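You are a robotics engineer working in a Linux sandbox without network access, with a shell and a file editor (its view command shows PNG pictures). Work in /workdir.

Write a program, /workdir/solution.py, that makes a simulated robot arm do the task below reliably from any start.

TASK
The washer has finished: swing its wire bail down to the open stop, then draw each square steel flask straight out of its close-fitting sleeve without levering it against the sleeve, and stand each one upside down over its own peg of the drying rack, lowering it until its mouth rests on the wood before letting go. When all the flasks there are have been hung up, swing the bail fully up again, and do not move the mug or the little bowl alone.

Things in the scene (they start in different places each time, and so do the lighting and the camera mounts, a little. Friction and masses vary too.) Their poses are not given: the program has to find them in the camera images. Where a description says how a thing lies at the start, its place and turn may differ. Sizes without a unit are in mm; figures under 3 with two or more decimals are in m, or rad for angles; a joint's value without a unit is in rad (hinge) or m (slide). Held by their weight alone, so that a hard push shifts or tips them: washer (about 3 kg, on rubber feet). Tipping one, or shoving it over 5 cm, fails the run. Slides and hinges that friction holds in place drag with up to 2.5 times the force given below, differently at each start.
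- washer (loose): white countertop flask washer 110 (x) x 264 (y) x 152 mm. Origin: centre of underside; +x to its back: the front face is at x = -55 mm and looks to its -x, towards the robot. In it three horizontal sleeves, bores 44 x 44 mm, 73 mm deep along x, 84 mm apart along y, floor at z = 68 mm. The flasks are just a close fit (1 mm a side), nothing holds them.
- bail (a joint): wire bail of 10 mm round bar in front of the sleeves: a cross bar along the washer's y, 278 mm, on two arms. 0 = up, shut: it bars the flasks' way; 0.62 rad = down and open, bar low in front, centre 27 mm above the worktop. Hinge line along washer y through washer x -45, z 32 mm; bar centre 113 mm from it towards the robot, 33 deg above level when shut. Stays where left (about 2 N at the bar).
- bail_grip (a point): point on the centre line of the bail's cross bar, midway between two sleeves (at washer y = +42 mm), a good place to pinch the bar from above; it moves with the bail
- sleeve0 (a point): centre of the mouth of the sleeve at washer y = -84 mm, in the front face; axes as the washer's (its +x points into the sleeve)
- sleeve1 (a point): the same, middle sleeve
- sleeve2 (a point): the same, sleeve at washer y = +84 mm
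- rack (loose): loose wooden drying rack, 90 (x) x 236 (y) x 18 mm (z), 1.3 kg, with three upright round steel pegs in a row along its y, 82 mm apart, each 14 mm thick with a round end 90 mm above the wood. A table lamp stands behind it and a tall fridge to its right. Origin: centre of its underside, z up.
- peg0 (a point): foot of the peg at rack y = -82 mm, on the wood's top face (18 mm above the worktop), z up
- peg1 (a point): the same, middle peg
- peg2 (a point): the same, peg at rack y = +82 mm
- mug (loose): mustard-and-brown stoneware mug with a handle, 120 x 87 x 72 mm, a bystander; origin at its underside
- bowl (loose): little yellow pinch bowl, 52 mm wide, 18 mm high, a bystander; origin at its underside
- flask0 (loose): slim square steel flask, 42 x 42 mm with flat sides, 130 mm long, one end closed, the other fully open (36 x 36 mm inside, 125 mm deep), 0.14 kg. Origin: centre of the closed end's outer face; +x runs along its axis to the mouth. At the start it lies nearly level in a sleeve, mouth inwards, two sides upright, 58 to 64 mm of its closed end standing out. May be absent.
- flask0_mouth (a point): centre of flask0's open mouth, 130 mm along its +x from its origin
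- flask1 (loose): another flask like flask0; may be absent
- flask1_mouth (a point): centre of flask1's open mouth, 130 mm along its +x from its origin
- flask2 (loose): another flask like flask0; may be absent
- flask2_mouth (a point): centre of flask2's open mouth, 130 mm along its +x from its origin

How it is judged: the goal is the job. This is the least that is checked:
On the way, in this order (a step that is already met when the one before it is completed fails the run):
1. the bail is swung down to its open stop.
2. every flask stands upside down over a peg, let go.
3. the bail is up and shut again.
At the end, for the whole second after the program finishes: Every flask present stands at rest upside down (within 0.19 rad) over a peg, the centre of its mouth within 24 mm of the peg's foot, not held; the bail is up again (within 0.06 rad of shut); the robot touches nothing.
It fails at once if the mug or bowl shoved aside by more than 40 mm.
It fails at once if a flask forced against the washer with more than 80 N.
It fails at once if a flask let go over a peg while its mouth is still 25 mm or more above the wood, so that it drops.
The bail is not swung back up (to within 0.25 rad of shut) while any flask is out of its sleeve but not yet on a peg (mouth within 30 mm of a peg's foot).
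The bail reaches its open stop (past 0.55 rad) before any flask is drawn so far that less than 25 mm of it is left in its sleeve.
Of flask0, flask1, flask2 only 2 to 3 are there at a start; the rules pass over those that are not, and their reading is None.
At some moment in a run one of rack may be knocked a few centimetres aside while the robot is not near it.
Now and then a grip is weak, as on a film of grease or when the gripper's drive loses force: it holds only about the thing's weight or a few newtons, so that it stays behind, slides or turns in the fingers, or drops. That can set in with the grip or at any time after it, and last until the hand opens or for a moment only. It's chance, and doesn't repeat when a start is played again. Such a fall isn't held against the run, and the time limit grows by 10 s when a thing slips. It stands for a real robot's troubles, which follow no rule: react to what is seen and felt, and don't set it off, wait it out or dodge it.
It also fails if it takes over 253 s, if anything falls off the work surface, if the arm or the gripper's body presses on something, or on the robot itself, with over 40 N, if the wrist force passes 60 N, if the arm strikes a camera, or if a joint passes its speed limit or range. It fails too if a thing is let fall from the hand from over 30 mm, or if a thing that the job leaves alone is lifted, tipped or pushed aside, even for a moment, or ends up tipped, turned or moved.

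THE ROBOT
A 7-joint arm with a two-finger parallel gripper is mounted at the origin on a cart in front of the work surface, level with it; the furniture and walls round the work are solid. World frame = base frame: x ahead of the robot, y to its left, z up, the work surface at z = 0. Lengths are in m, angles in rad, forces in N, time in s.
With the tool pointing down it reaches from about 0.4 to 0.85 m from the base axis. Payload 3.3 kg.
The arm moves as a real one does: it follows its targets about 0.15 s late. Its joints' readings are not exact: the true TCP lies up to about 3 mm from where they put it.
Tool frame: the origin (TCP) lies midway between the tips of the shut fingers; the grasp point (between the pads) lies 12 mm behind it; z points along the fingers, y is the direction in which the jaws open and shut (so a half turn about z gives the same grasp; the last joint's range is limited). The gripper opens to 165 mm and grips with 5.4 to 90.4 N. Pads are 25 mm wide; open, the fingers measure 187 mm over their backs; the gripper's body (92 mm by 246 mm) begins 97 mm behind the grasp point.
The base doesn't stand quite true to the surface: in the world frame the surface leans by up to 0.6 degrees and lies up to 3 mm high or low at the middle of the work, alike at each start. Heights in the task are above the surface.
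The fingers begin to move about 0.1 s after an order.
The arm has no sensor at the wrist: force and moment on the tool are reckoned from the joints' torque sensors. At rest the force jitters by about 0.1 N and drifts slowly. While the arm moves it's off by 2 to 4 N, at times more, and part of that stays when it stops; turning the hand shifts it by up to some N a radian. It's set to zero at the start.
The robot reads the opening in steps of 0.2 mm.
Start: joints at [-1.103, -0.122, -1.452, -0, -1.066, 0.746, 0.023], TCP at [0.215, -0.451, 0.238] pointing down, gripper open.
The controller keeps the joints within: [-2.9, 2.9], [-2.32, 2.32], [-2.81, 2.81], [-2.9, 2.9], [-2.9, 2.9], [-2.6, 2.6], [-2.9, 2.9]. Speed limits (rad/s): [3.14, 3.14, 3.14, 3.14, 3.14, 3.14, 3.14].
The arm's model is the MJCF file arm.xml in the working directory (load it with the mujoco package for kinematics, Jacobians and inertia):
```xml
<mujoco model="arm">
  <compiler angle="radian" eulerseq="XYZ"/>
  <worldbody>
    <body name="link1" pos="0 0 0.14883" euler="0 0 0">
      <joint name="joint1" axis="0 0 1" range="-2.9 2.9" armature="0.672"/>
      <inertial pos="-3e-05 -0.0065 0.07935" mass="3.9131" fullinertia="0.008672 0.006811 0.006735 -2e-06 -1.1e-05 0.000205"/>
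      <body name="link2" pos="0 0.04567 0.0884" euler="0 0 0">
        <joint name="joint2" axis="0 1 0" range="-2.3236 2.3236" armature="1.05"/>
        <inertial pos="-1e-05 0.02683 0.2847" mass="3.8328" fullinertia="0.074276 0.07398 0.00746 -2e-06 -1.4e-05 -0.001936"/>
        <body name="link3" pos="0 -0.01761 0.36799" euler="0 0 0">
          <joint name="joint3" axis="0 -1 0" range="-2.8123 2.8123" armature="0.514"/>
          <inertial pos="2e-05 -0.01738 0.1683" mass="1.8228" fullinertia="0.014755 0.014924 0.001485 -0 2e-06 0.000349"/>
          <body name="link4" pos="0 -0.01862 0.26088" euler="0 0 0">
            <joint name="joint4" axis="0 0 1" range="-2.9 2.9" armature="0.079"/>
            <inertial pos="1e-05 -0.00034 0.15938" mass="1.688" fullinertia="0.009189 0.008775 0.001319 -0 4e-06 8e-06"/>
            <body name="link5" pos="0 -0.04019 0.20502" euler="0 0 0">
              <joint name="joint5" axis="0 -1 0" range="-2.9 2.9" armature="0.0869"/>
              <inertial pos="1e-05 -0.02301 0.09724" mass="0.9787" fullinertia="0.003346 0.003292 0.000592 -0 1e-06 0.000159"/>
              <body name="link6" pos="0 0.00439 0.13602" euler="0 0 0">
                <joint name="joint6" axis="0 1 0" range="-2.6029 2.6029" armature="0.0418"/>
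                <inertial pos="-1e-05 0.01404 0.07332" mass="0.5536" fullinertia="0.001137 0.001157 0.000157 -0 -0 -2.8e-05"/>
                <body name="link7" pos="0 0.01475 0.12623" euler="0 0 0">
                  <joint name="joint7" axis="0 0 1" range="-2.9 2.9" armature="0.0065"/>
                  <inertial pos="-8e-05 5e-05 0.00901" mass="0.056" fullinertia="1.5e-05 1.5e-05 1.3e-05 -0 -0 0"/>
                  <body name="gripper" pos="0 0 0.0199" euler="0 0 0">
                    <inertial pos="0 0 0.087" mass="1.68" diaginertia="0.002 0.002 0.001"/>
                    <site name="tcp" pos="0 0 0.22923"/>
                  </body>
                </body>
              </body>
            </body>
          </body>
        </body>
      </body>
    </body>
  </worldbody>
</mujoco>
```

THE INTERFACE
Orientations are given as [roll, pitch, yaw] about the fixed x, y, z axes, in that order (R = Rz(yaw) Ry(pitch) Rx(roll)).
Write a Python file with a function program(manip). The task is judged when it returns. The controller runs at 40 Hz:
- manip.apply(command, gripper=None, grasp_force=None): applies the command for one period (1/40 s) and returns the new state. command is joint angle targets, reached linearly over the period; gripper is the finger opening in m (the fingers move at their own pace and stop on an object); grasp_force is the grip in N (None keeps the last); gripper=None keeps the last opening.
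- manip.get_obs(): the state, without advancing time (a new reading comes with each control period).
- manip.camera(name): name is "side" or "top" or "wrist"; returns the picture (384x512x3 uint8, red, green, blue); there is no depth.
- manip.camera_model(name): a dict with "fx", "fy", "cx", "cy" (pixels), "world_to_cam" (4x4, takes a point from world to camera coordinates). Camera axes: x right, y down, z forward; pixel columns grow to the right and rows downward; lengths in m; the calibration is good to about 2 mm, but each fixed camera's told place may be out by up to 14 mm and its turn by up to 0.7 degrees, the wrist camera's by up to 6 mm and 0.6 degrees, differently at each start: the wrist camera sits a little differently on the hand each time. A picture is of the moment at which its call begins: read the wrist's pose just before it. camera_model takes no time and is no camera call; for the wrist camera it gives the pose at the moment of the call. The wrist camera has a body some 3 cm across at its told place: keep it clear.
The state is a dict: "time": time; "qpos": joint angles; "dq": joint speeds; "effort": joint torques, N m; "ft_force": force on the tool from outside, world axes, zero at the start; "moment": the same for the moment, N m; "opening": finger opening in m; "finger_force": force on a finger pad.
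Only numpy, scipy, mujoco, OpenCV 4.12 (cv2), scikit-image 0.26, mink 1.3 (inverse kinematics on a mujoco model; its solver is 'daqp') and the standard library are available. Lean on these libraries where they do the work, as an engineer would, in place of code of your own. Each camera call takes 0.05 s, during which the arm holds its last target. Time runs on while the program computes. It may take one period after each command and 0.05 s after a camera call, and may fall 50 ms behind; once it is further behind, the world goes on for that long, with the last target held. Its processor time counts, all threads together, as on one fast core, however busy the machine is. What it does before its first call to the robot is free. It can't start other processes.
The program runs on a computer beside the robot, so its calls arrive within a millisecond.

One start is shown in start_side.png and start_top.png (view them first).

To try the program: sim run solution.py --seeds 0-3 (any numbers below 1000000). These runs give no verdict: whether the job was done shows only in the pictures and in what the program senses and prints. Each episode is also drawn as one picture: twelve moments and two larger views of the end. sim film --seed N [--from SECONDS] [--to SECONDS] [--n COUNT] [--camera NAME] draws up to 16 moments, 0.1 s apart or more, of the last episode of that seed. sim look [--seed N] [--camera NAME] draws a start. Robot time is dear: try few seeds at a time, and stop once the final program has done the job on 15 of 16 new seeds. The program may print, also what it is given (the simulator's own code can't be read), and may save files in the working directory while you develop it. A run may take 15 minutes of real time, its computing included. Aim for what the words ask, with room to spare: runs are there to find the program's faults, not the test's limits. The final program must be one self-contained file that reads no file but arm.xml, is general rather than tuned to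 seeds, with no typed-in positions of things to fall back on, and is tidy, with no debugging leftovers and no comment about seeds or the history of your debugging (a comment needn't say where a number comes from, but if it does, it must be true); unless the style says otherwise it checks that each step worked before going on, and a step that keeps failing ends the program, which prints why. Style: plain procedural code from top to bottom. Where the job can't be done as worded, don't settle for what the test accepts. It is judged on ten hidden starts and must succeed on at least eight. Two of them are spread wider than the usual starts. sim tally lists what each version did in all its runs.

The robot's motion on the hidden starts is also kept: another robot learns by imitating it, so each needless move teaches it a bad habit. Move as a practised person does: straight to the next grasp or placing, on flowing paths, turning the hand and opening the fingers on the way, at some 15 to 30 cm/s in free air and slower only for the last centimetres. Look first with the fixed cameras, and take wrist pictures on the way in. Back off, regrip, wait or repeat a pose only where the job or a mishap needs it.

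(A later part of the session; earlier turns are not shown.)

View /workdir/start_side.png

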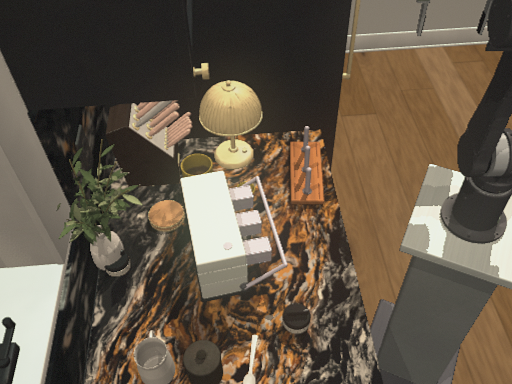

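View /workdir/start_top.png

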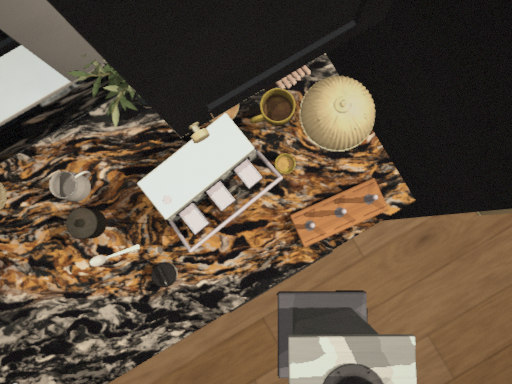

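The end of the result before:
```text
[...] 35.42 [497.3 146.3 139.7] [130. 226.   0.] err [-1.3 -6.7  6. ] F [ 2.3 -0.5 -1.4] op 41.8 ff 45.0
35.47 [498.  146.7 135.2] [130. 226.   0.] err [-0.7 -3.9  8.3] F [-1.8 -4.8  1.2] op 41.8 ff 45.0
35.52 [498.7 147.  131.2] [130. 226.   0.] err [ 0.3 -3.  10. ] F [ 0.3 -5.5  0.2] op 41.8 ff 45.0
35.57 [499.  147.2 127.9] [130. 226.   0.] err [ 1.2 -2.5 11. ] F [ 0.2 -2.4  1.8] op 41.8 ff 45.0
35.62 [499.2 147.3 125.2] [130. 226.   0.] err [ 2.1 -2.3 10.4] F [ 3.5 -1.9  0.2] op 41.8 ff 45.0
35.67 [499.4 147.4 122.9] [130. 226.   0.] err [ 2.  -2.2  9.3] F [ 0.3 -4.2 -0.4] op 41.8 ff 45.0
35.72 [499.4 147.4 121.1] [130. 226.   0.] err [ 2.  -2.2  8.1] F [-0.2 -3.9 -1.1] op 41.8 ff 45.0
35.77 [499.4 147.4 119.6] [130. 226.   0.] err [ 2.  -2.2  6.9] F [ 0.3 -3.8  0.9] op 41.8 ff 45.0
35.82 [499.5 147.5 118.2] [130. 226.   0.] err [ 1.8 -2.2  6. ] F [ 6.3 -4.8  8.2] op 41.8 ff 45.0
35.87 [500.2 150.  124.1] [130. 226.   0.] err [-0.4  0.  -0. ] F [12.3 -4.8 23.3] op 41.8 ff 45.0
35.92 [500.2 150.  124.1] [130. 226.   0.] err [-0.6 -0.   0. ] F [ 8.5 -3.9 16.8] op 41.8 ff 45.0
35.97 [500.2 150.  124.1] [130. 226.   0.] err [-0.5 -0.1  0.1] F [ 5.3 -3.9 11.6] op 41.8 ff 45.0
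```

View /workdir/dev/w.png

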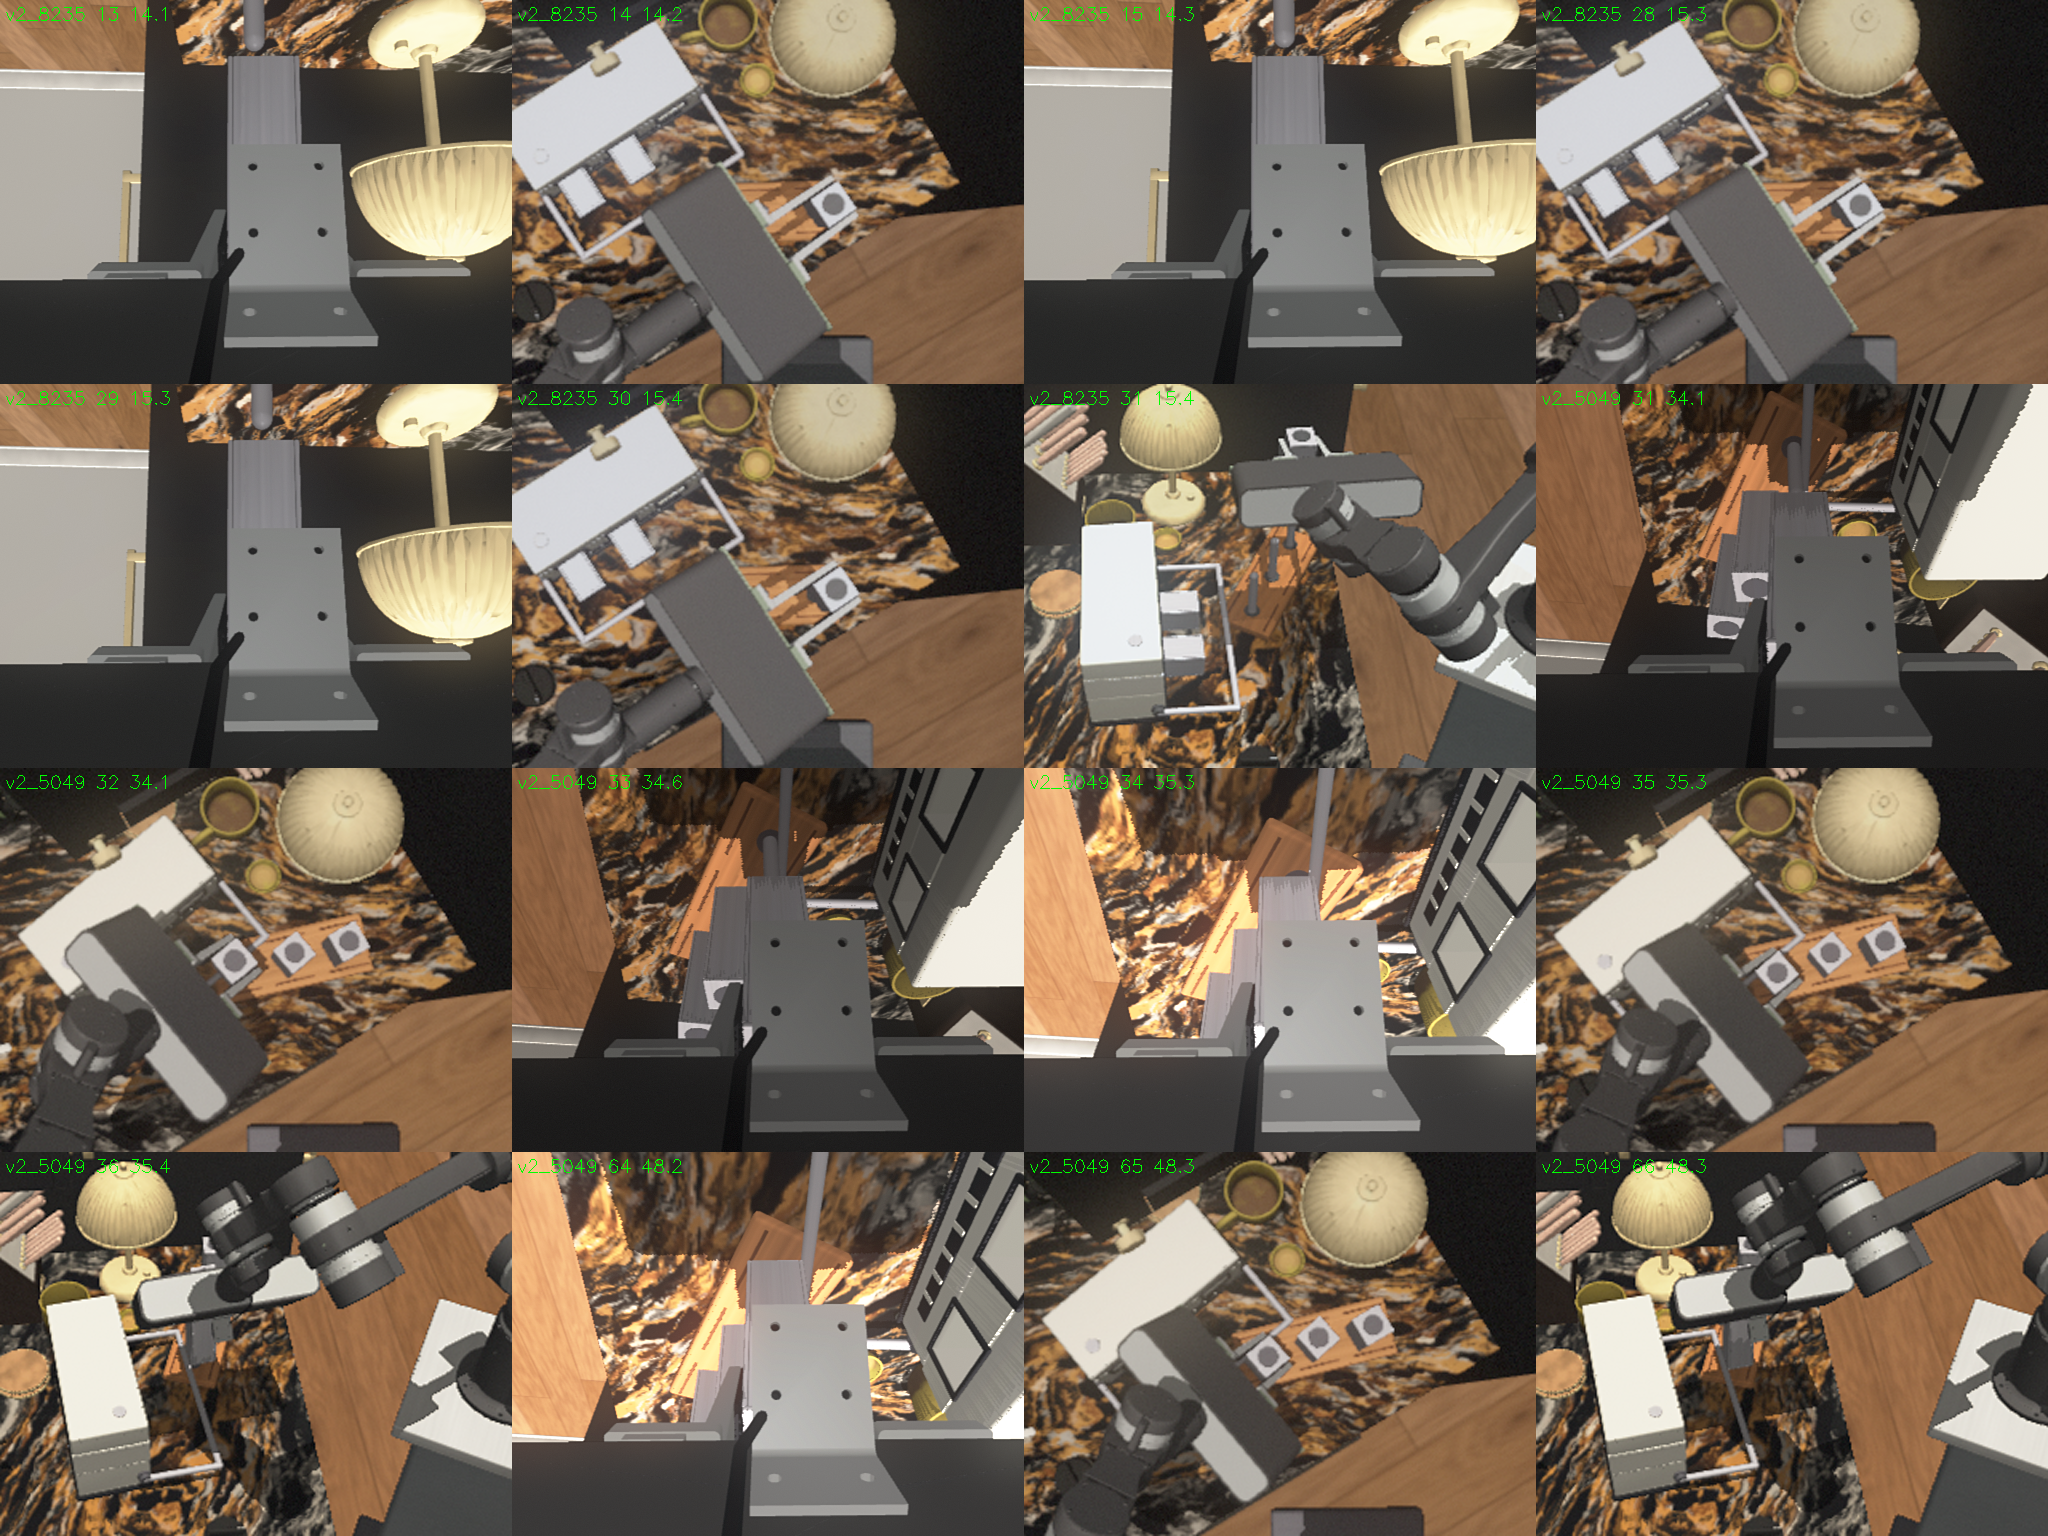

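```bash
cd /workdir && cat > dev/t23.py <<'E'
from dry4 import *
from viz import *
s=S.start(Fake(startpics(ds[2])));top,side=S.survey(s)
dark=S.largest_blob(cv2.blur(top.hsv[2],(3,3))<.19,25);e,l=S.rays(s,top,cv2.approxPolyDP(dark,2,True)[:,0]);f=(e-l*e[2]/l[:,2:])[:,:2];print(e,f[np.linalg.norm(f-[.5,-.1],axis=1)<.6].round(3).tolist())
m=go('1020')
for k in range(400,520,6):
    T=fk(m.log[k]);print('%.2f'%(k/40),T[:3,3].round(3),[D.xpos[i].round(3).tolist() for i in (4,5,6,7)],m.log[k].round(2))
im=(top.image[:,:,::-1]*255).astype(np.uint8).copy();cv2.drawContours(im,[dark],0,(0,255,0));cv2.imwrite('dev/w.png',np.hstack([cv2.resize(im,None,fx=2,fy=2),cv2.resize((np.sqrt(side.image[:,:,::-1])*255).astype(np.uint8),None,fx=2,fy=2)]))
E
python dev/t23.py
```

View /workdir/dev/w.png

View /workdir/pics/film_43_1020.png

```text
[0.4117 0.221  1.4131] [[0.694, 0.447], [0.688, 0.428], [0.711, 0.371], [0.732, 0.355], [0.751, 0.352], [0.966, -0.029], [0.956, -0.028], [0.913, 0.042], [0.881, 0.048], [0.829, 0.015], [0.812, -0.032], [0.766, -0.073], [0.726, -0.083], [0.671, -0.076], [0.496, -0.177], [0.468, -0.181], [0.457, -0.194], [0.454, -0.222], [0.474, -0.428]]
1020 57 19 Done T29.0 v 1.8 j7 -2.4 0.1 gap -0.006 (9.2, ('world26', 'hand0')) err 0.0000 elbow 0.46 u 0.50 ['p0 t29 h137', 'p1 t45 h117']
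10.00 [0.544 0.21  0.08 ] [[0.191, -0.104, 0.442], [0.3, -0.187, 0.285], [0.352, -0.069, 0.242], [0.423, 0.025, 0.194]] [-0.54  0.04 -2.21  1.21 -1.47 -0.22 -2.18]
10.15 [0.537 0.2   0.08 ] [[0.186, -0.11, 0.442], [0.293, -0.197, 0.285], [0.345, -0.079, 0.242], [0.417, 0.015, 0.194]] [-0.58  0.03 -2.21  1.19 -1.49 -0.21 -2.19]
10.30 [0.531 0.19  0.08 ] [[0.182, -0.115, 0.442], [0.285, -0.206, 0.286], [0.339, -0.089, 0.242], [0.41, 0.005, 0.194]] [-0.61  0.03 -2.21  1.17 -1.5  -0.2  -2.2 ]
10.45 [0.526 0.183 0.08 ] [[0.178, -0.119, 0.443], [0.28, -0.213, 0.286], [0.334, -0.097, 0.242], [0.405, -0.003, 0.194]] [-0.63  0.03 -2.22  1.16 -1.52 -0.19 -2.2 ]
10.60 [0.522 0.177 0.08 ] [[0.176, -0.122, 0.443], [0.276, -0.218, 0.286], [0.33, -0.102, 0.242], [0.402, -0.008, 0.194]] [-0.65  0.03 -2.22  1.15 -1.52 -0.19 -2.21]
10.75 [0.521 0.176 0.086] [[0.174, -0.12, 0.448], [0.277, -0.219, 0.296], [0.33, -0.102, 0.25], [0.401, -0.009, 0.202]] [-0.65  0.01 -2.21  1.14 -1.54 -0.2  -2.18]
10.90 [0.519 0.173 0.108] [[0.168, -0.112, 0.469], [0.284, -0.219, 0.333], [0.332, -0.102, 0.283], [0.401, -0.009, 0.231]] [-0.63 -0.06 -2.17  1.09 -1.57 -0.22 -2.08]
11.05 [0.517 0.166 0.133] [[0.169, -0.105, 0.498], [0.3, -0.22, 0.384], [0.341, -0.105, 0.325], [0.406, -0.012, 0.268]] [-0.6  -0.11 -2.1   1.02 -1.61 -0.22 -1.95]
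11.20 [0.514 0.151 0.152] [[0.191, -0.103, 0.537], [0.342, -0.221, 0.454], [0.374, -0.114, 0.377], [0.426, -0.021, 0.309]] [-0.54 -0.1  -1.93  0.89 -1.62 -0.16 -1.81]
11.35 [0.512 0.133 0.163] [[0.221, -0.097, 0.573], [0.389, -0.211, 0.522], [0.417, -0.118, 0.426], [0.452, -0.027, 0.345]] [-0.45 -0.05 -1.74  0.75 -1.6  -0.05 -1.72]
11.50 [0.51  0.113 0.172] [[0.247, -0.084, 0.602], [0.426, -0.187, 0.577], [0.456, -0.111, 0.468], [0.477, -0.028, 0.374]] [-0.36 -0.   -1.58  0.62 -1.56  0.08 -1.69]
11.65 [0.509 0.094 0.18 ] [[0.263, -0.064, 0.625], [0.451, -0.154, 0.622], [0.487, -0.094, 0.505], [0.497, -0.022, 0.4]] [-0.27  0.03 -1.47  0.49 -1.5   0.22 -1.68]
11.80 [0.508 0.074 0.189] [[0.269, -0.04, 0.642], [0.463, -0.114, 0.656], [0.509, -0.07, 0.536], [0.51, -0.013, 0.422]] [-0.18  0.04 -1.39  0.35 -1.43  0.34 -1.71]
11.95 [0.508 0.054 0.198] [[0.265, -0.014, 0.653], [0.464, -0.071, 0.682], [0.518, -0.042, 0.561], [0.515, -0.0, 0.441]] [-0.09  0.02 -1.36  0.22 -1.36  0.45 -1.75]
12.10 [0.507 0.034 0.207] [[0.251, 0.011, 0.659], [0.453, -0.028, 0.699], [0.516, -0.012, 0.579], [0.513, 0.013, 0.455]] [ 0.   -0.01 -1.37  0.09 -1.29  0.51 -1.81]
12.25 [0.507 0.014 0.216] [[0.229, 0.031, 0.661], [0.432, 0.01, 0.708], [0.502, 0.015, 0.592], [0.503, 0.025, 0.465]] [ 0.09 -0.06 -1.41 -0.05 -1.25  0.53 -1.88]
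12.40 [ 0.508 -0.006  0.226] [[0.2, 0.046, 0.659], [0.402, 0.042, 0.711], [0.477, 0.038, 0.597], [0.486, 0.033, 0.471]] [ 0.18 -0.14 -1.49 -0.17 -1.22  0.51 -1.94]
12.55 [ 0.509 -0.025  0.235] [[0.164, 0.053, 0.652], [0.365, 0.067, 0.707], [0.442, 0.054, 0.596], [0.463, 0.036, 0.472]] [ 0.26 -0.23 -1.58 -0.29 -1.23  0.44 -2.  ]
12.70 [ 0.51  -0.043  0.241] [[0.129, 0.053, 0.64], [0.328, 0.081, 0.697], [0.405, 0.059, 0.587], [0.438, 0.034, 0.467]] [ 0.33 -0.32 -1.69 -0.39 -1.25  0.33 -2.04]
12.85 [ 0.51  -0.052  0.239] [[0.111, 0.052, 0.629], [0.309, 0.087, 0.685], [0.384, 0.059, 0.574], [0.424, 0.03, 0.457]] [ 0.36 -0.37 -1.75 -0.44 -1.29  0.24 -2.06]
```

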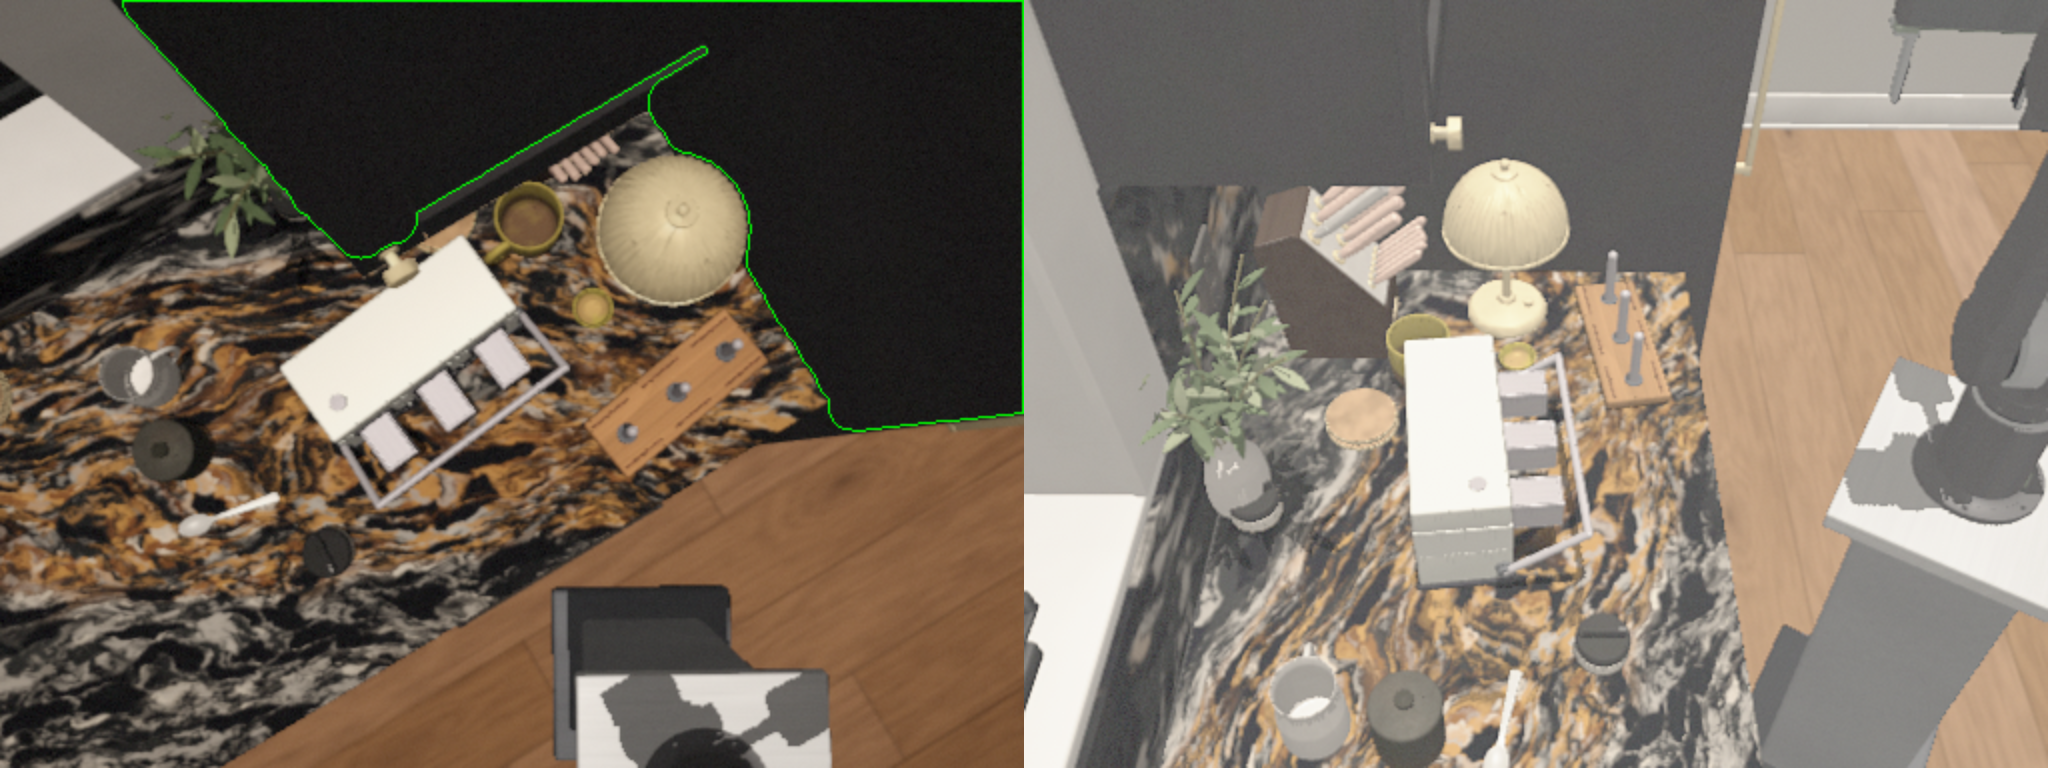

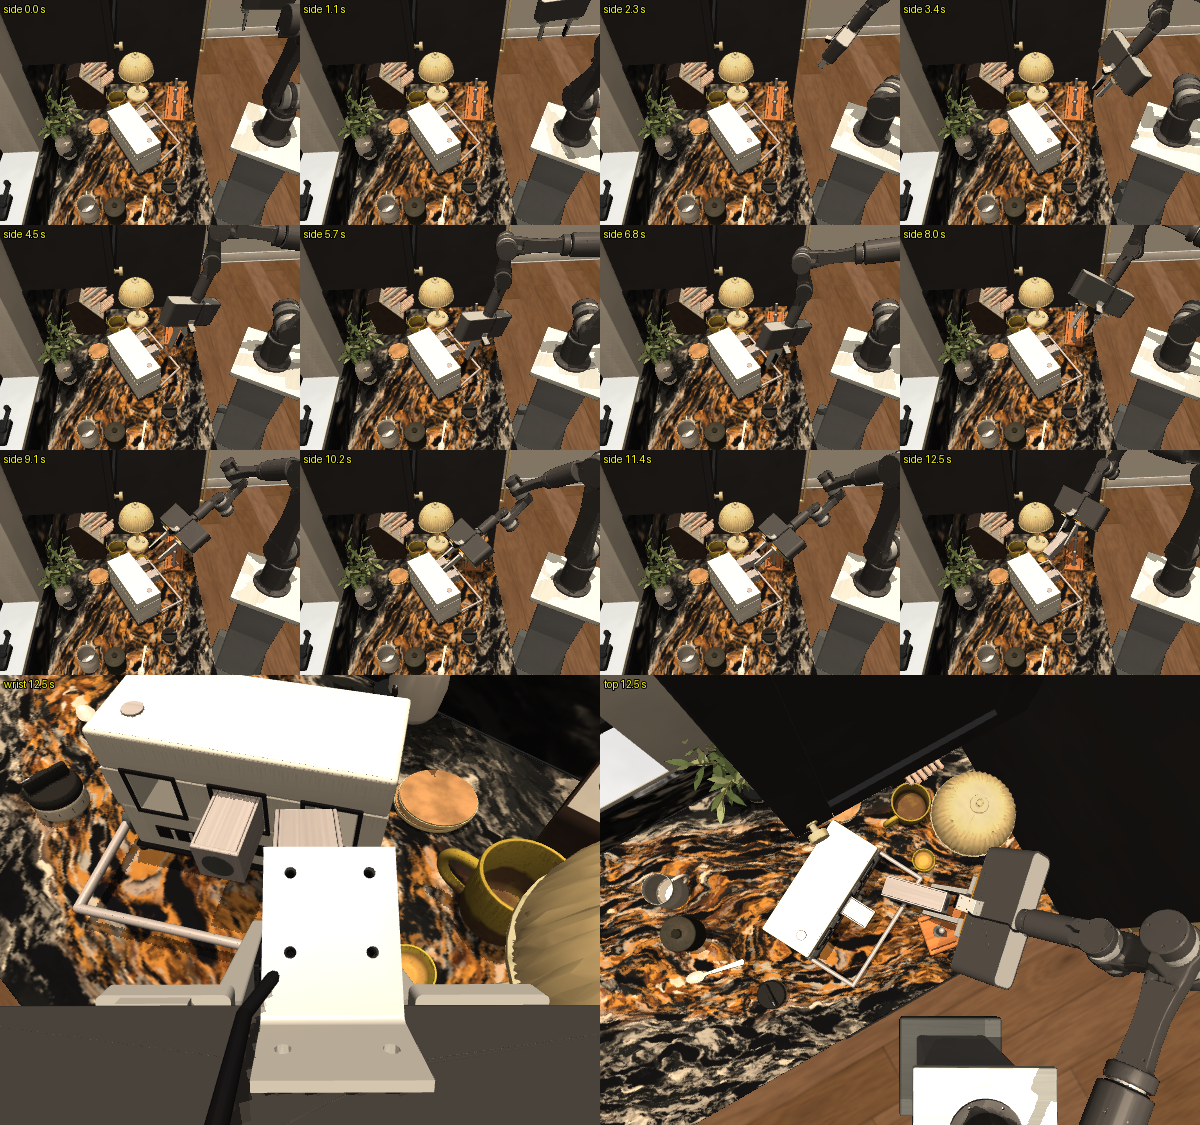

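```bash
cd /workdir && cat > dev/t24.py <<'E'
import dry4,dry3,dry2,sys,io,contextlib
from dry2 import *
W=np.array([[0.671,-0.076],[0.46,-0.198],[0.6,-0.44]])
def wd(p):
    o=[]
    for a,b in zip(W,W[1:]):
        t=np.clip((p-a)@(b-a)/((b-a)@(b-a)),0,1);o.append(np.linalg.norm(p-a-t[:,None]*(b-a),axis=1))
    return np.min(o)
def stats(m):
    X=[];A=[]
    for q in m.log[::3]: fk(q);X.append(D.xpos[[4,5,6]].copy())
    X=np.array(X);L=np.array(m.log);hi=X[X[:,:,2]>.4]
    return [wd(X[:,i,:2]) for i in range(3)]+[(hi[:,:2]@[.866,.5]).max(),m.t,abs(L[:,6]).max(),abs(L[:,3]).max(),abs(np.diff(L,axis=0)).max()*40,max(g[3] for g in m.gaps)*1000,np.linalg.norm(X[:,1,:2],axis=1).min(),X[:,1,2].min(),abs(L[:,2]).max()]
if __name__=='__main__':
    tg=eval(sys.argv[1]);co=eval(sys.argv[2]);st=dry2.st0
    def st1(x):
        s=st(x);s.tasks[1].set_target(np.array(tg,float));s.tasks[1].set_cost(.002*np.array(co));return s
    dry2.st0=st1;R=[]
    with contextlib.redirect_stdout(io.StringIO()):
        for n in '1020 1058 1059 1067 1027 1037 1035 1075 1028 1012'.split(): R.append(stats(dry4.go(n)))
        for k in (3,6,12,13,24): R.append(stats(dry3.go(k)))
    print(sys.argv[1:],'\n P4 P5 P6 u T j7 j4 v err r5 z5 j3');print(np.array(R).round(3))
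E
python dev/t24.py "[0,0,-1.7,0,-1.2,0,0]" "[0,1,1.5,1,.7,.5,.2]" > /tmp/a1 & python dev/t24.py "[0,0,-1.7,0,-.8,.7,0]" "[0,1,1.5,1,.7,.7,.2]" > /tmp/a2 & python dev/t24.py "[0,0,-1.7,0,-.6,.9,0]" "[0,1,1,1,1.2,.5,.2]" > /tmp/a3 & python dev/t24.py "[0,0,-1.7,0,-1,.5,0]" "[1.5,1,1.5,1,.7,.5,.2]" > /tmp/a4; wait; cat /tmp/a[1-4]
```

```text
['[0,0,-1.7,0,-1.2,0,0]', '[0,1,1.5,1,.7,.5,.2]'] 
 P4 P5 P6 u T j7 j4 v err r5 z5 j3
[[ 0.238  0.032  0.076  0.497 29.05   2.368  1.264  1.767  0.017  0.106  0.281  2.225]
 [ 0.342  0.174  0.23   0.527 38.3    2.223  1.188  1.745  0.031  0.107  0.287  2.489]
 [ 0.295  0.104  0.149  0.48  29.275  2.237  0.889  1.701  0.023  0.107  0.391  2.393]
 [ 0.298  0.106  0.153  0.463 37.375  2.315  0.891  1.821  0.027  0.106  0.396  2.445]
 [ 0.308  0.129  0.17   0.469 42.7    2.578  1.043  2.375  2.883  0.108  0.348  2.772]
 [ 0.313  0.123  0.162  0.48  41.975  2.205  1.045  2.375  1.248  0.108  0.346  2.772]
 [ 0.358  0.224  0.228  0.539 33.225  2.133  1.101  2.258  0.032  0.108  0.364  2.57 ]
 [ 0.358  0.29   0.278  0.6   30.575  1.742  0.748  2.375  0.154  0.099  0.409  2.619]
 [ 0.276  0.09   0.14   0.578 40.05   1.488  1.081  2.261  0.044  0.102  0.301  2.648]
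 [ 0.352  0.214  0.231  0.521 42.45   2.058  1.143  2.375  0.043  0.107  0.36   2.599]
 [ 0.158  0.018  0.043  0.569 28.925  2.748  1.324  2.009  0.017  0.104  0.242  2.033]
 [ 0.318  0.147  0.157  0.602 44.875  2.571  1.36   2.136  0.022  0.106  0.263  2.251]
 [ 0.313  0.141  0.181  0.495 33.25   2.566  1.077  2.375  0.234  0.101  0.343  2.772]
 [ 0.304  0.111  0.132  0.575 31.775  1.996  0.878  1.639  0.019  0.094  0.435  2.045]
 [ 0.197  0.003  0.02   0.508 28.925  2.426  1.402  1.794  0.016  0.107  0.225  2.167]]
['[0,0,-1.7,0,-.8,.7,0]', '[0,1,1.5,1,.7,.7,.2]'] 
 P4 P5 P6 u T j7 j4 v err r5 z5 j3
[[ 0.284  0.08   0.076  0.497 29.05   2.344  1.256  1.75   0.021  0.063  0.306  2.337]
 [ 0.359  0.214  0.229  0.527 38.3    2.193  1.194  1.732  0.039  0.064  0.317  2.544]
 [ 0.338  0.15   0.149  0.48  29.275  2.206  0.857  1.692  0.03   0.064  0.412  2.465]
 [ 0.342  0.153  0.153  0.463 37.375  2.285  0.868  1.805  0.035  0.063  0.415  2.51 ]
 [ 0.35   0.177  0.169  0.469 42.55   2.6    1.037  2.375  2.888  0.065  0.35   2.772]
 [ 0.354  0.176  0.162  0.48  41.825  2.235  1.038  2.375  1.267  0.065  0.349  2.772]
 [ 0.359  0.248  0.228  0.539 33.05   2.128  1.074  2.281  0.039  0.065  0.388  2.61 ]
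 [ 0.359  0.305  0.278  0.6   30.325  1.741  0.752  2.375  0.146  0.057  0.401  2.656]
 [ 0.317  0.126  0.14   0.578 39.925  1.496  1.048  2.197  0.042  0.059  0.329  2.703]
 [ 0.359  0.242  0.232  0.521 42.15   1.93   1.091  2.375  0.053  0.064  0.386  2.636]
 [ 0.197  0.058  0.043  0.569 28.925  2.741  1.345  1.978  0.021  0.061  0.263  2.147]
 [ 0.358  0.177  0.157  0.602 44.7    2.575  1.38   2.139  0.023  0.062  0.29   2.363]
 [ 0.355  0.18   0.181  0.495 33.1    2.581  0.986  2.375  0.222  0.059  0.347  2.772]
 [ 0.357  0.16   0.132  0.575 31.775  2.005  0.878  1.601  0.023  0.052  0.44   2.176]
 [ 0.238  0.031  0.02   0.508 28.925  2.406  1.411  1.775  0.021  0.064  0.253  2.27 ]]
['[0,0,-1.7,0,-.6,.9,0]', '[0,1,1,1,1.2,.5,.2]'] 
 P4 P5 P6 u T j7 j4 v err r5 z5 j3
[[ 0.315  0.117  0.076  0.497 29.05   2.321  1.271  1.689  0.025  0.034  0.314  2.462]
 [ 0.359  0.253  0.229  0.527 38.3    2.161  1.23   1.672  0.064  0.035  0.335  2.645]
 [ 0.359  0.188  0.148  0.48  29.275  2.17   0.834  1.628  0.043  0.035  0.403  2.601]
 [ 0.359  0.189  0.152  0.463 37.375  2.254  0.857  1.742  0.053  0.034  0.404  2.629]
 [ 0.359  0.21   0.169  0.469 42.375  2.621  1.034  2.246  2.632  0.035  0.35   2.772]
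 [ 0.359  0.216  0.161  0.479 41.675  2.276  1.034  2.248  1.287  0.035  0.35   2.772]
 [ 0.359  0.265  0.228  0.539 32.85   2.172  1.069  2.258  0.063  0.035  0.393  2.699]
 [ 0.359  0.317  0.278  0.6   30.125  1.74   0.758  2.318  0.041  0.031  0.397  2.689]
 [ 0.345  0.161  0.14   0.578 39.825  1.507  1.083  2.143  0.036  0.032  0.346  2.751]
 [ 0.359  0.265  0.232  0.521 41.75   1.749  1.054  2.375  0.081  0.034  0.389  2.703]
 [ 0.219  0.085  0.042  0.569 28.9    2.737  1.369  1.918  0.025  0.033  0.272  2.257]
 [ 0.359  0.194  0.157  0.602 44.6    2.577  1.407  2.134  0.026  0.034  0.302  2.447]
 [ 0.359  0.205  0.181  0.495 32.8    2.59   0.984  2.375  0.305  0.027  0.348  2.772]
 [ 0.359  0.216  0.131  0.575 31.775  2.011  0.886  1.566  0.027  0.031  0.433  2.28 ]
 [ 0.265  0.063  0.02   0.508 28.925  2.411  1.439  1.716  0.025  0.035  0.268  2.397]]
['[0,0,-1.7,0,-1,.5,0]', '[1.5,1,1.5,1,.7,.5,.2]'] 
 P4 P5 P6 u T j7 j4 v err r5 z5 j3
[[ 0.269  0.064  0.076  0.497 29.05   2.359  1.256  1.762  0.041  0.082  0.297  2.287]
 [ 0.357  0.189  0.229  0.527 38.3    2.213  1.194  1.742  0.046  0.083  0.316  2.504]
 [ 0.317  0.126  0.149  0.48  29.275  2.225  0.873  1.7    0.04   0.083  0.401  2.417]
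 [ 0.322  0.131  0.153  0.463 37.375  2.304  0.878  1.816  0.041  0.082  0.405  2.465]
 [ 0.328  0.152  0.17   0.469 42.6    2.589  1.045  2.375  2.631  0.085  0.347  2.772]
 [ 0.332  0.149  0.162  0.48  41.875  2.22   1.048  2.375  1.391  0.084  0.345  2.772]
 [ 0.358  0.232  0.228  0.539 33.05   2.116  1.071  2.266  0.107  0.084  0.391  2.588]
 [ 0.358  0.294  0.278  0.6   30.375  1.741  0.751  2.375  0.174  0.076  0.395  2.692]
 [ 0.302  0.111  0.14   0.578 39.95   1.493  1.063  2.234  0.095  0.078  0.329  2.772]
 [ 0.358  0.225  0.231  0.521 42.1    1.773  1.075  2.375  0.162  0.083  0.382  2.757]
 [ 0.189  0.051  0.043  0.569 28.925  2.745  1.34   1.997  0.041  0.081  0.26   2.167]
 [ 0.339  0.162  0.157  0.602 44.625  2.574  1.459  2.136  0.071  0.082  0.311  2.414]
 [ 0.335  0.159  0.181  0.495 33.025  2.573  1.12   2.375  0.406  0.078  0.315  2.771]
 [ 0.334  0.137  0.132  0.575 31.775  2.001  0.894  1.574  0.09   0.071  0.431  2.249]
 [ 0.229  0.022  0.02   0.508 28.925  2.418  1.406  1.788  0.037  0.083  0.246  2.245]]
```

```bash
cd /workdir && cat > /tmp/e.py <<'E'
import sys;sys.path.insert(0,'/workdir/dev');from ed import *
P='/workdir/solution.py'
rep(P,'''    fixed = ['<geom group="3" pos="{} {} 0.4" size="{} 0.002 0.5" xyaxes="{} {} 0 {} {} 0"/>'.format(''','''    fixed = ['<geom group="3" conaffinity="3" pos="{} {} 0.4" size="{} 0.002 0.5" xyaxes="{} {} 0 {} {} 0"/>'.format(''')
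rep(P,'''<geom type="capsule" fromto="0 0 0 0 0 0.237" size="0.09"/>''','''<geom type="capsule" conaffinity="3" fromto="0 0 0 0 0 0.237" size="0.09"/>''')
rep(P,'''          <geom name="left"''','''          <geom group="3" type="sphere" contype="2" pos="0 0 -0.365" size="0.12"/>
          <geom name="left"''')
rep(P,'''    Geom group 0 may look like steel, group 1 does not, and group 3 hides nothing from view.
''','''    Geom group 0 may look like steel, group 1 does not, and group 3 hides nothing from view.
    The large ball behind the hand is the room that the arm's wrist needs from furniture and from the arm's base.
''')
setfn(P,'clear_route','''
def clear_route(s, head, tail, grip=None):
    """Waypoints from `head` to `tail`, with one between them if the room that it gains is worth its length.

    That one lies higher, or has the pitch ahead of the heading or behind it. Only an empty hand
    may also swerve towards the robot, where the worktop ends.
    """
    middle, span, options = (head[-1] + tail[0]) / 2, tail[0] - head[-1], []
    inward = np.r_[-unit(middle[:2]), 0, 0, 0, 0] * (grip is None)
    for lead, (rise, back) in product((0, 0.25, -0.25), ((0, 0), (0.04, 0), (0.08, 0), (0.04, 0.05), (0.13, 0))):
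        detour = rise * UP + back * inward + lead * span * [0, 0, 0, -1, 1, 0]
        points = [*head, *([middle + detour] if detour.any() else []), *tail]
        path = route(points)
        near, _ = crowding(s, path[::8], grip)
        options.append((0.2 * near.sum() + 20 * travelled(path)[-1], points))
        if near[3:-3].max(initial=0) < 2:
            break
    return min(options, key=lambda option: option[0])[1]
''')
rep('/workdir/dev/t24.py',"np.linalg.norm(X[:,1,:2],axis=1).min()","np.linalg.norm(X[:,2]-[0,0,.237],axis=1).min()")
E
python /tmp/e.py; python dev/t24.py "[0,0,-1.7,0,-1.2,0,0]" "[0,1,1.5,1,.7,.5,.2]" > /tmp/a1 & python dev/t24.py "[0,0,-1.7,0,-1.1,.4,0]" "[0,1,2,1,.7,.5,.2]" > /tmp/a2 & python - <<'E'
import sys;sys.path.insert(0,'dev')
from show import *
for f in sorted(glob.glob('dev/data/v2_*.pkl')):
    log,pics=load(f[9:-4]);Q=np.array([l[4]['qpos'] for l in log]);d=[]
    for q in Q[::4]: fk(q);d.append((np.linalg.norm(D.xpos[6]-[0,0,.237]),np.linalg.norm(D.xpos[5,:2])))
    print(f[9:-4],Q.min(0).round(2),Q.max(0).round(2),np.min(d,0))
E
wait; cat /tmp/a[12]
```

```text
v2_0388a [-1.1  -0.99 -2.62 -0.75 -1.86 -0.8  -1.9 ] [ 0.85  0.01 -1.35  0.86 -1.03  0.74  0.08] [0.1968 0.1008]
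v2_0393 [-1.1  -0.91 -2.37 -0.85 -1.84 -0.99 -1.89] [ 1.15  0.05 -1.34  0.7  -1.07  0.74  0.83] [0.2646 0.1058]
v2_0698 [-1.1  -0.92 -2.4  -0.87 -1.86 -0.55 -1.8 ] [ 1.38  0.12 -1.37  1.16 -1.07  0.74  0.08] [0.2805 0.1003]
v2_1448 [-1.1  -0.91 -2.38 -0.81 -1.84 -0.86 -1.56] [ 1.26  0.13 -1.28  0.53 -1.07  0.74  1.2 ] [0.2852 0.1046]
v2_2237 [-1.1  -0.91 -2.54 -0.88 -1.95 -1.1  -1.55] [ 1.66  0.   -1.41  0.32 -1.07  0.74  1.54] [0.2048 0.1043]
v2_2465 [-1.1  -0.91 -2.45 -0.77 -1.84 -0.77 -1.61] [ 1.29  0.14 -1.29  0.71 -1.07  0.74  1.08] [0.2636 0.1048]
v2_3253 [-1.1  -0.91 -2.5  -0.87 -2.01 -0.79 -2.24] [ 1.03  0.03 -1.34  0.89 -1.07  0.74  0.04] [0.181  0.1058]
v2_5049 [-1.1  -0.93 -2.38 -0.77 -2.41 -2.06 -1.75] [ 1.07  0.09 -1.25  0.84 -1.07  0.74  0.13] [0.2094 0.1037]
v2_5357 [-1.1  -0.91 -2.44 -0.88 -1.86 -0.65 -1.65] [ 1.54  0.04 -1.35  0.12 -1.07  0.74  1.79] [0.2655 0.1061]
v2_7267 [-1.1  -0.91 -2.46 -0.83 -1.85 -1.02 -2.  ] [ 1.29  0.01 -1.36  0.77 -1.07  0.74  1.  ] [0.2412 0.1038]
v2_7727a [-1.1  -0.93 -2.56 -0.92 -1.91 -0.93 -1.73] [ 1.62  0.01 -1.34  0.36 -1.07  0.74  1.69] [0.2093 0.1034]
v2_7727b [-1.1  -0.9  -2.56 -0.92 -1.91 -0.92 -1.68] [ 1.62  0.   -1.34  0.25 -1.07  0.74  1.69] [0.2093 0.107 ]
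v2_8235 [-1.1  -0.92 -1.99 -0.97 -1.86 -0.45 -1.45] [ 1.19  0.14 -1.33  0.11 -1.07  0.8   0.09] [0.3755 0.1   ]
v2_8484a [-1.1  -0.98 -2.61 -1.14 -2.19 -0.98 -1.67] [ 2.02  0.04 -1.34  0.25 -1.07  0.74  2.35] [0.1822 0.1054]
v2_9670 [-1.1  -0.92 -2.38 -0.75 -2.21 -1.8  -1.76] [ 0.93  0.03 -1.31  0.85 -1.07  0.74  0.08] [0.2131 0.101 ]
v2_9771 [-1.1  -0.91 -2.64 -1.09 -2.12 -0.84 -1.75] [ 2.04 -0.09 -1.23  0.81 -1.07  0.74  2.11] [0.1769 0.1063]
v2_9795 [-1.1  -0.94 -2.53 -0.8  -2.03 -1.02 -1.92] [ 1.21  0.06 -1.24  0.88 -1.07  0.74  1.7 ] [0.1575 0.1006]
['[0,0,-1.7,0,-1.2,0,0]', '[0,1,1.5,1,.7,.5,.2]'] 
 P4 P5 P6 u T j7 j4 v err r5 z5 j3
[[ 0.273  0.083  0.129  0.497 29.05   2.368  1.263  1.767  0.017  0.308  0.281  2.225]
 [ 0.342  0.174  0.23   0.527 38.45   2.223  1.188  1.745  0.026  0.231  0.287  2.366]
 [ 0.295  0.104  0.149  0.48  29.275  2.237  0.889  1.701  0.023  0.224  0.391  2.393]
 [ 0.298  0.106  0.153  0.469 37.475  2.315  0.891  1.821  0.023  0.249  0.397  2.309]
 [ 0.327  0.178  0.204  0.516 39.875  1.73   1.076  2.15   0.032  0.232  0.401  2.365]
 [ 0.331  0.186  0.212  0.517 39.95   1.782  1.074  2.205  0.031  0.236  0.396  2.357]
 [ 0.344  0.198  0.208  0.528 33.275  2.133  1.214  2.157  0.023  0.288  0.337  2.358]
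 [ 0.358  0.29   0.278  0.6   30.575  1.742  0.748  2.375  0.154  0.262  0.409  2.619]
 [ 0.276  0.09   0.14   0.578 40.05   1.488  1.081  2.261  0.044  0.262  0.301  2.648]
 [ 0.358  0.252  0.26   0.521 42.2    2.058  1.143  2.274  0.033  0.235  0.36   2.521]
 [ 0.265  0.132  0.143  0.585 29.075  2.748  0.949  2.009  0.017  0.376  0.311  2.075]
 [ 0.312  0.147  0.157  0.601 45.675  2.571  1.36   2.107  0.02   0.356  0.263  2.251]
 [ 0.358  0.285  0.277  0.497 31.475  1.785  1.018  2.172  0.031  0.241  0.344  2.404]
 [ 0.304  0.132  0.14   0.633 32.125  2.471  0.878  1.892  0.029  0.37   0.434  2.046]
 [ 0.233  0.047  0.087  0.508 29.05   2.426  1.402  1.794  0.016  0.339  0.225  2.167]]
['[0,0,-1.7,0,-1.1,.4,0]', '[0,1,2,1,.7,.5,.2]'] 
 P4 P5 P6 u T j7 j4 v err r5 z5 j3
[[ 0.269  0.083  0.129  0.497 29.05   2.368  1.265  1.767  0.027  0.308  0.279  2.216]
 [ 0.347  0.175  0.229  0.527 38.45   2.224  1.19   1.745  0.038  0.231  0.282  2.36 ]
 [ 0.303  0.107  0.149  0.48  29.275  2.238  0.89   1.702  0.036  0.224  0.388  2.389]
 [ 0.304  0.108  0.153  0.469 37.475  2.315  0.892  1.821  0.034  0.249  0.394  2.301]
 [ 0.336  0.181  0.204  0.516 39.875  1.743  1.082  2.148  0.045  0.232  0.398  2.363]
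 [ 0.34   0.188  0.212  0.517 39.95   1.782  1.079  2.203  0.044  0.235  0.393  2.354]
 [ 0.359  0.205  0.208  0.528 33.275  2.145  1.219  2.157  0.033  0.288  0.332  2.35 ]
 [ 0.359  0.291  0.278  0.6   30.6    1.741  0.75   2.375  0.127  0.262  0.409  2.615]
 [ 0.285  0.098  0.14   0.578 40.075  1.492  1.094  2.225  0.06   0.262  0.298  2.642]
 [ 0.359  0.256  0.26   0.521 42.2    2.074  1.15   2.272  0.047  0.235  0.356  2.518]
 [ 0.277  0.143  0.143  0.585 29.075  2.747  0.955  2.006  0.021  0.376  0.31   2.087]
 [ 0.326  0.153  0.157  0.602 45.675  2.573  1.36   2.109  0.029  0.356  0.262  2.244]
 [ 0.359  0.29   0.277  0.497 31.475  1.785  1.018  2.174  0.045  0.241  0.34   2.402]
 [ 0.306  0.135  0.14   0.633 32.125  2.471  0.878  1.896  0.038  0.37   0.434  2.043]
 [ 0.23   0.05   0.087  0.508 29.05   2.425  1.403  1.793  0.023  0.339  0.222  2.157]]
```

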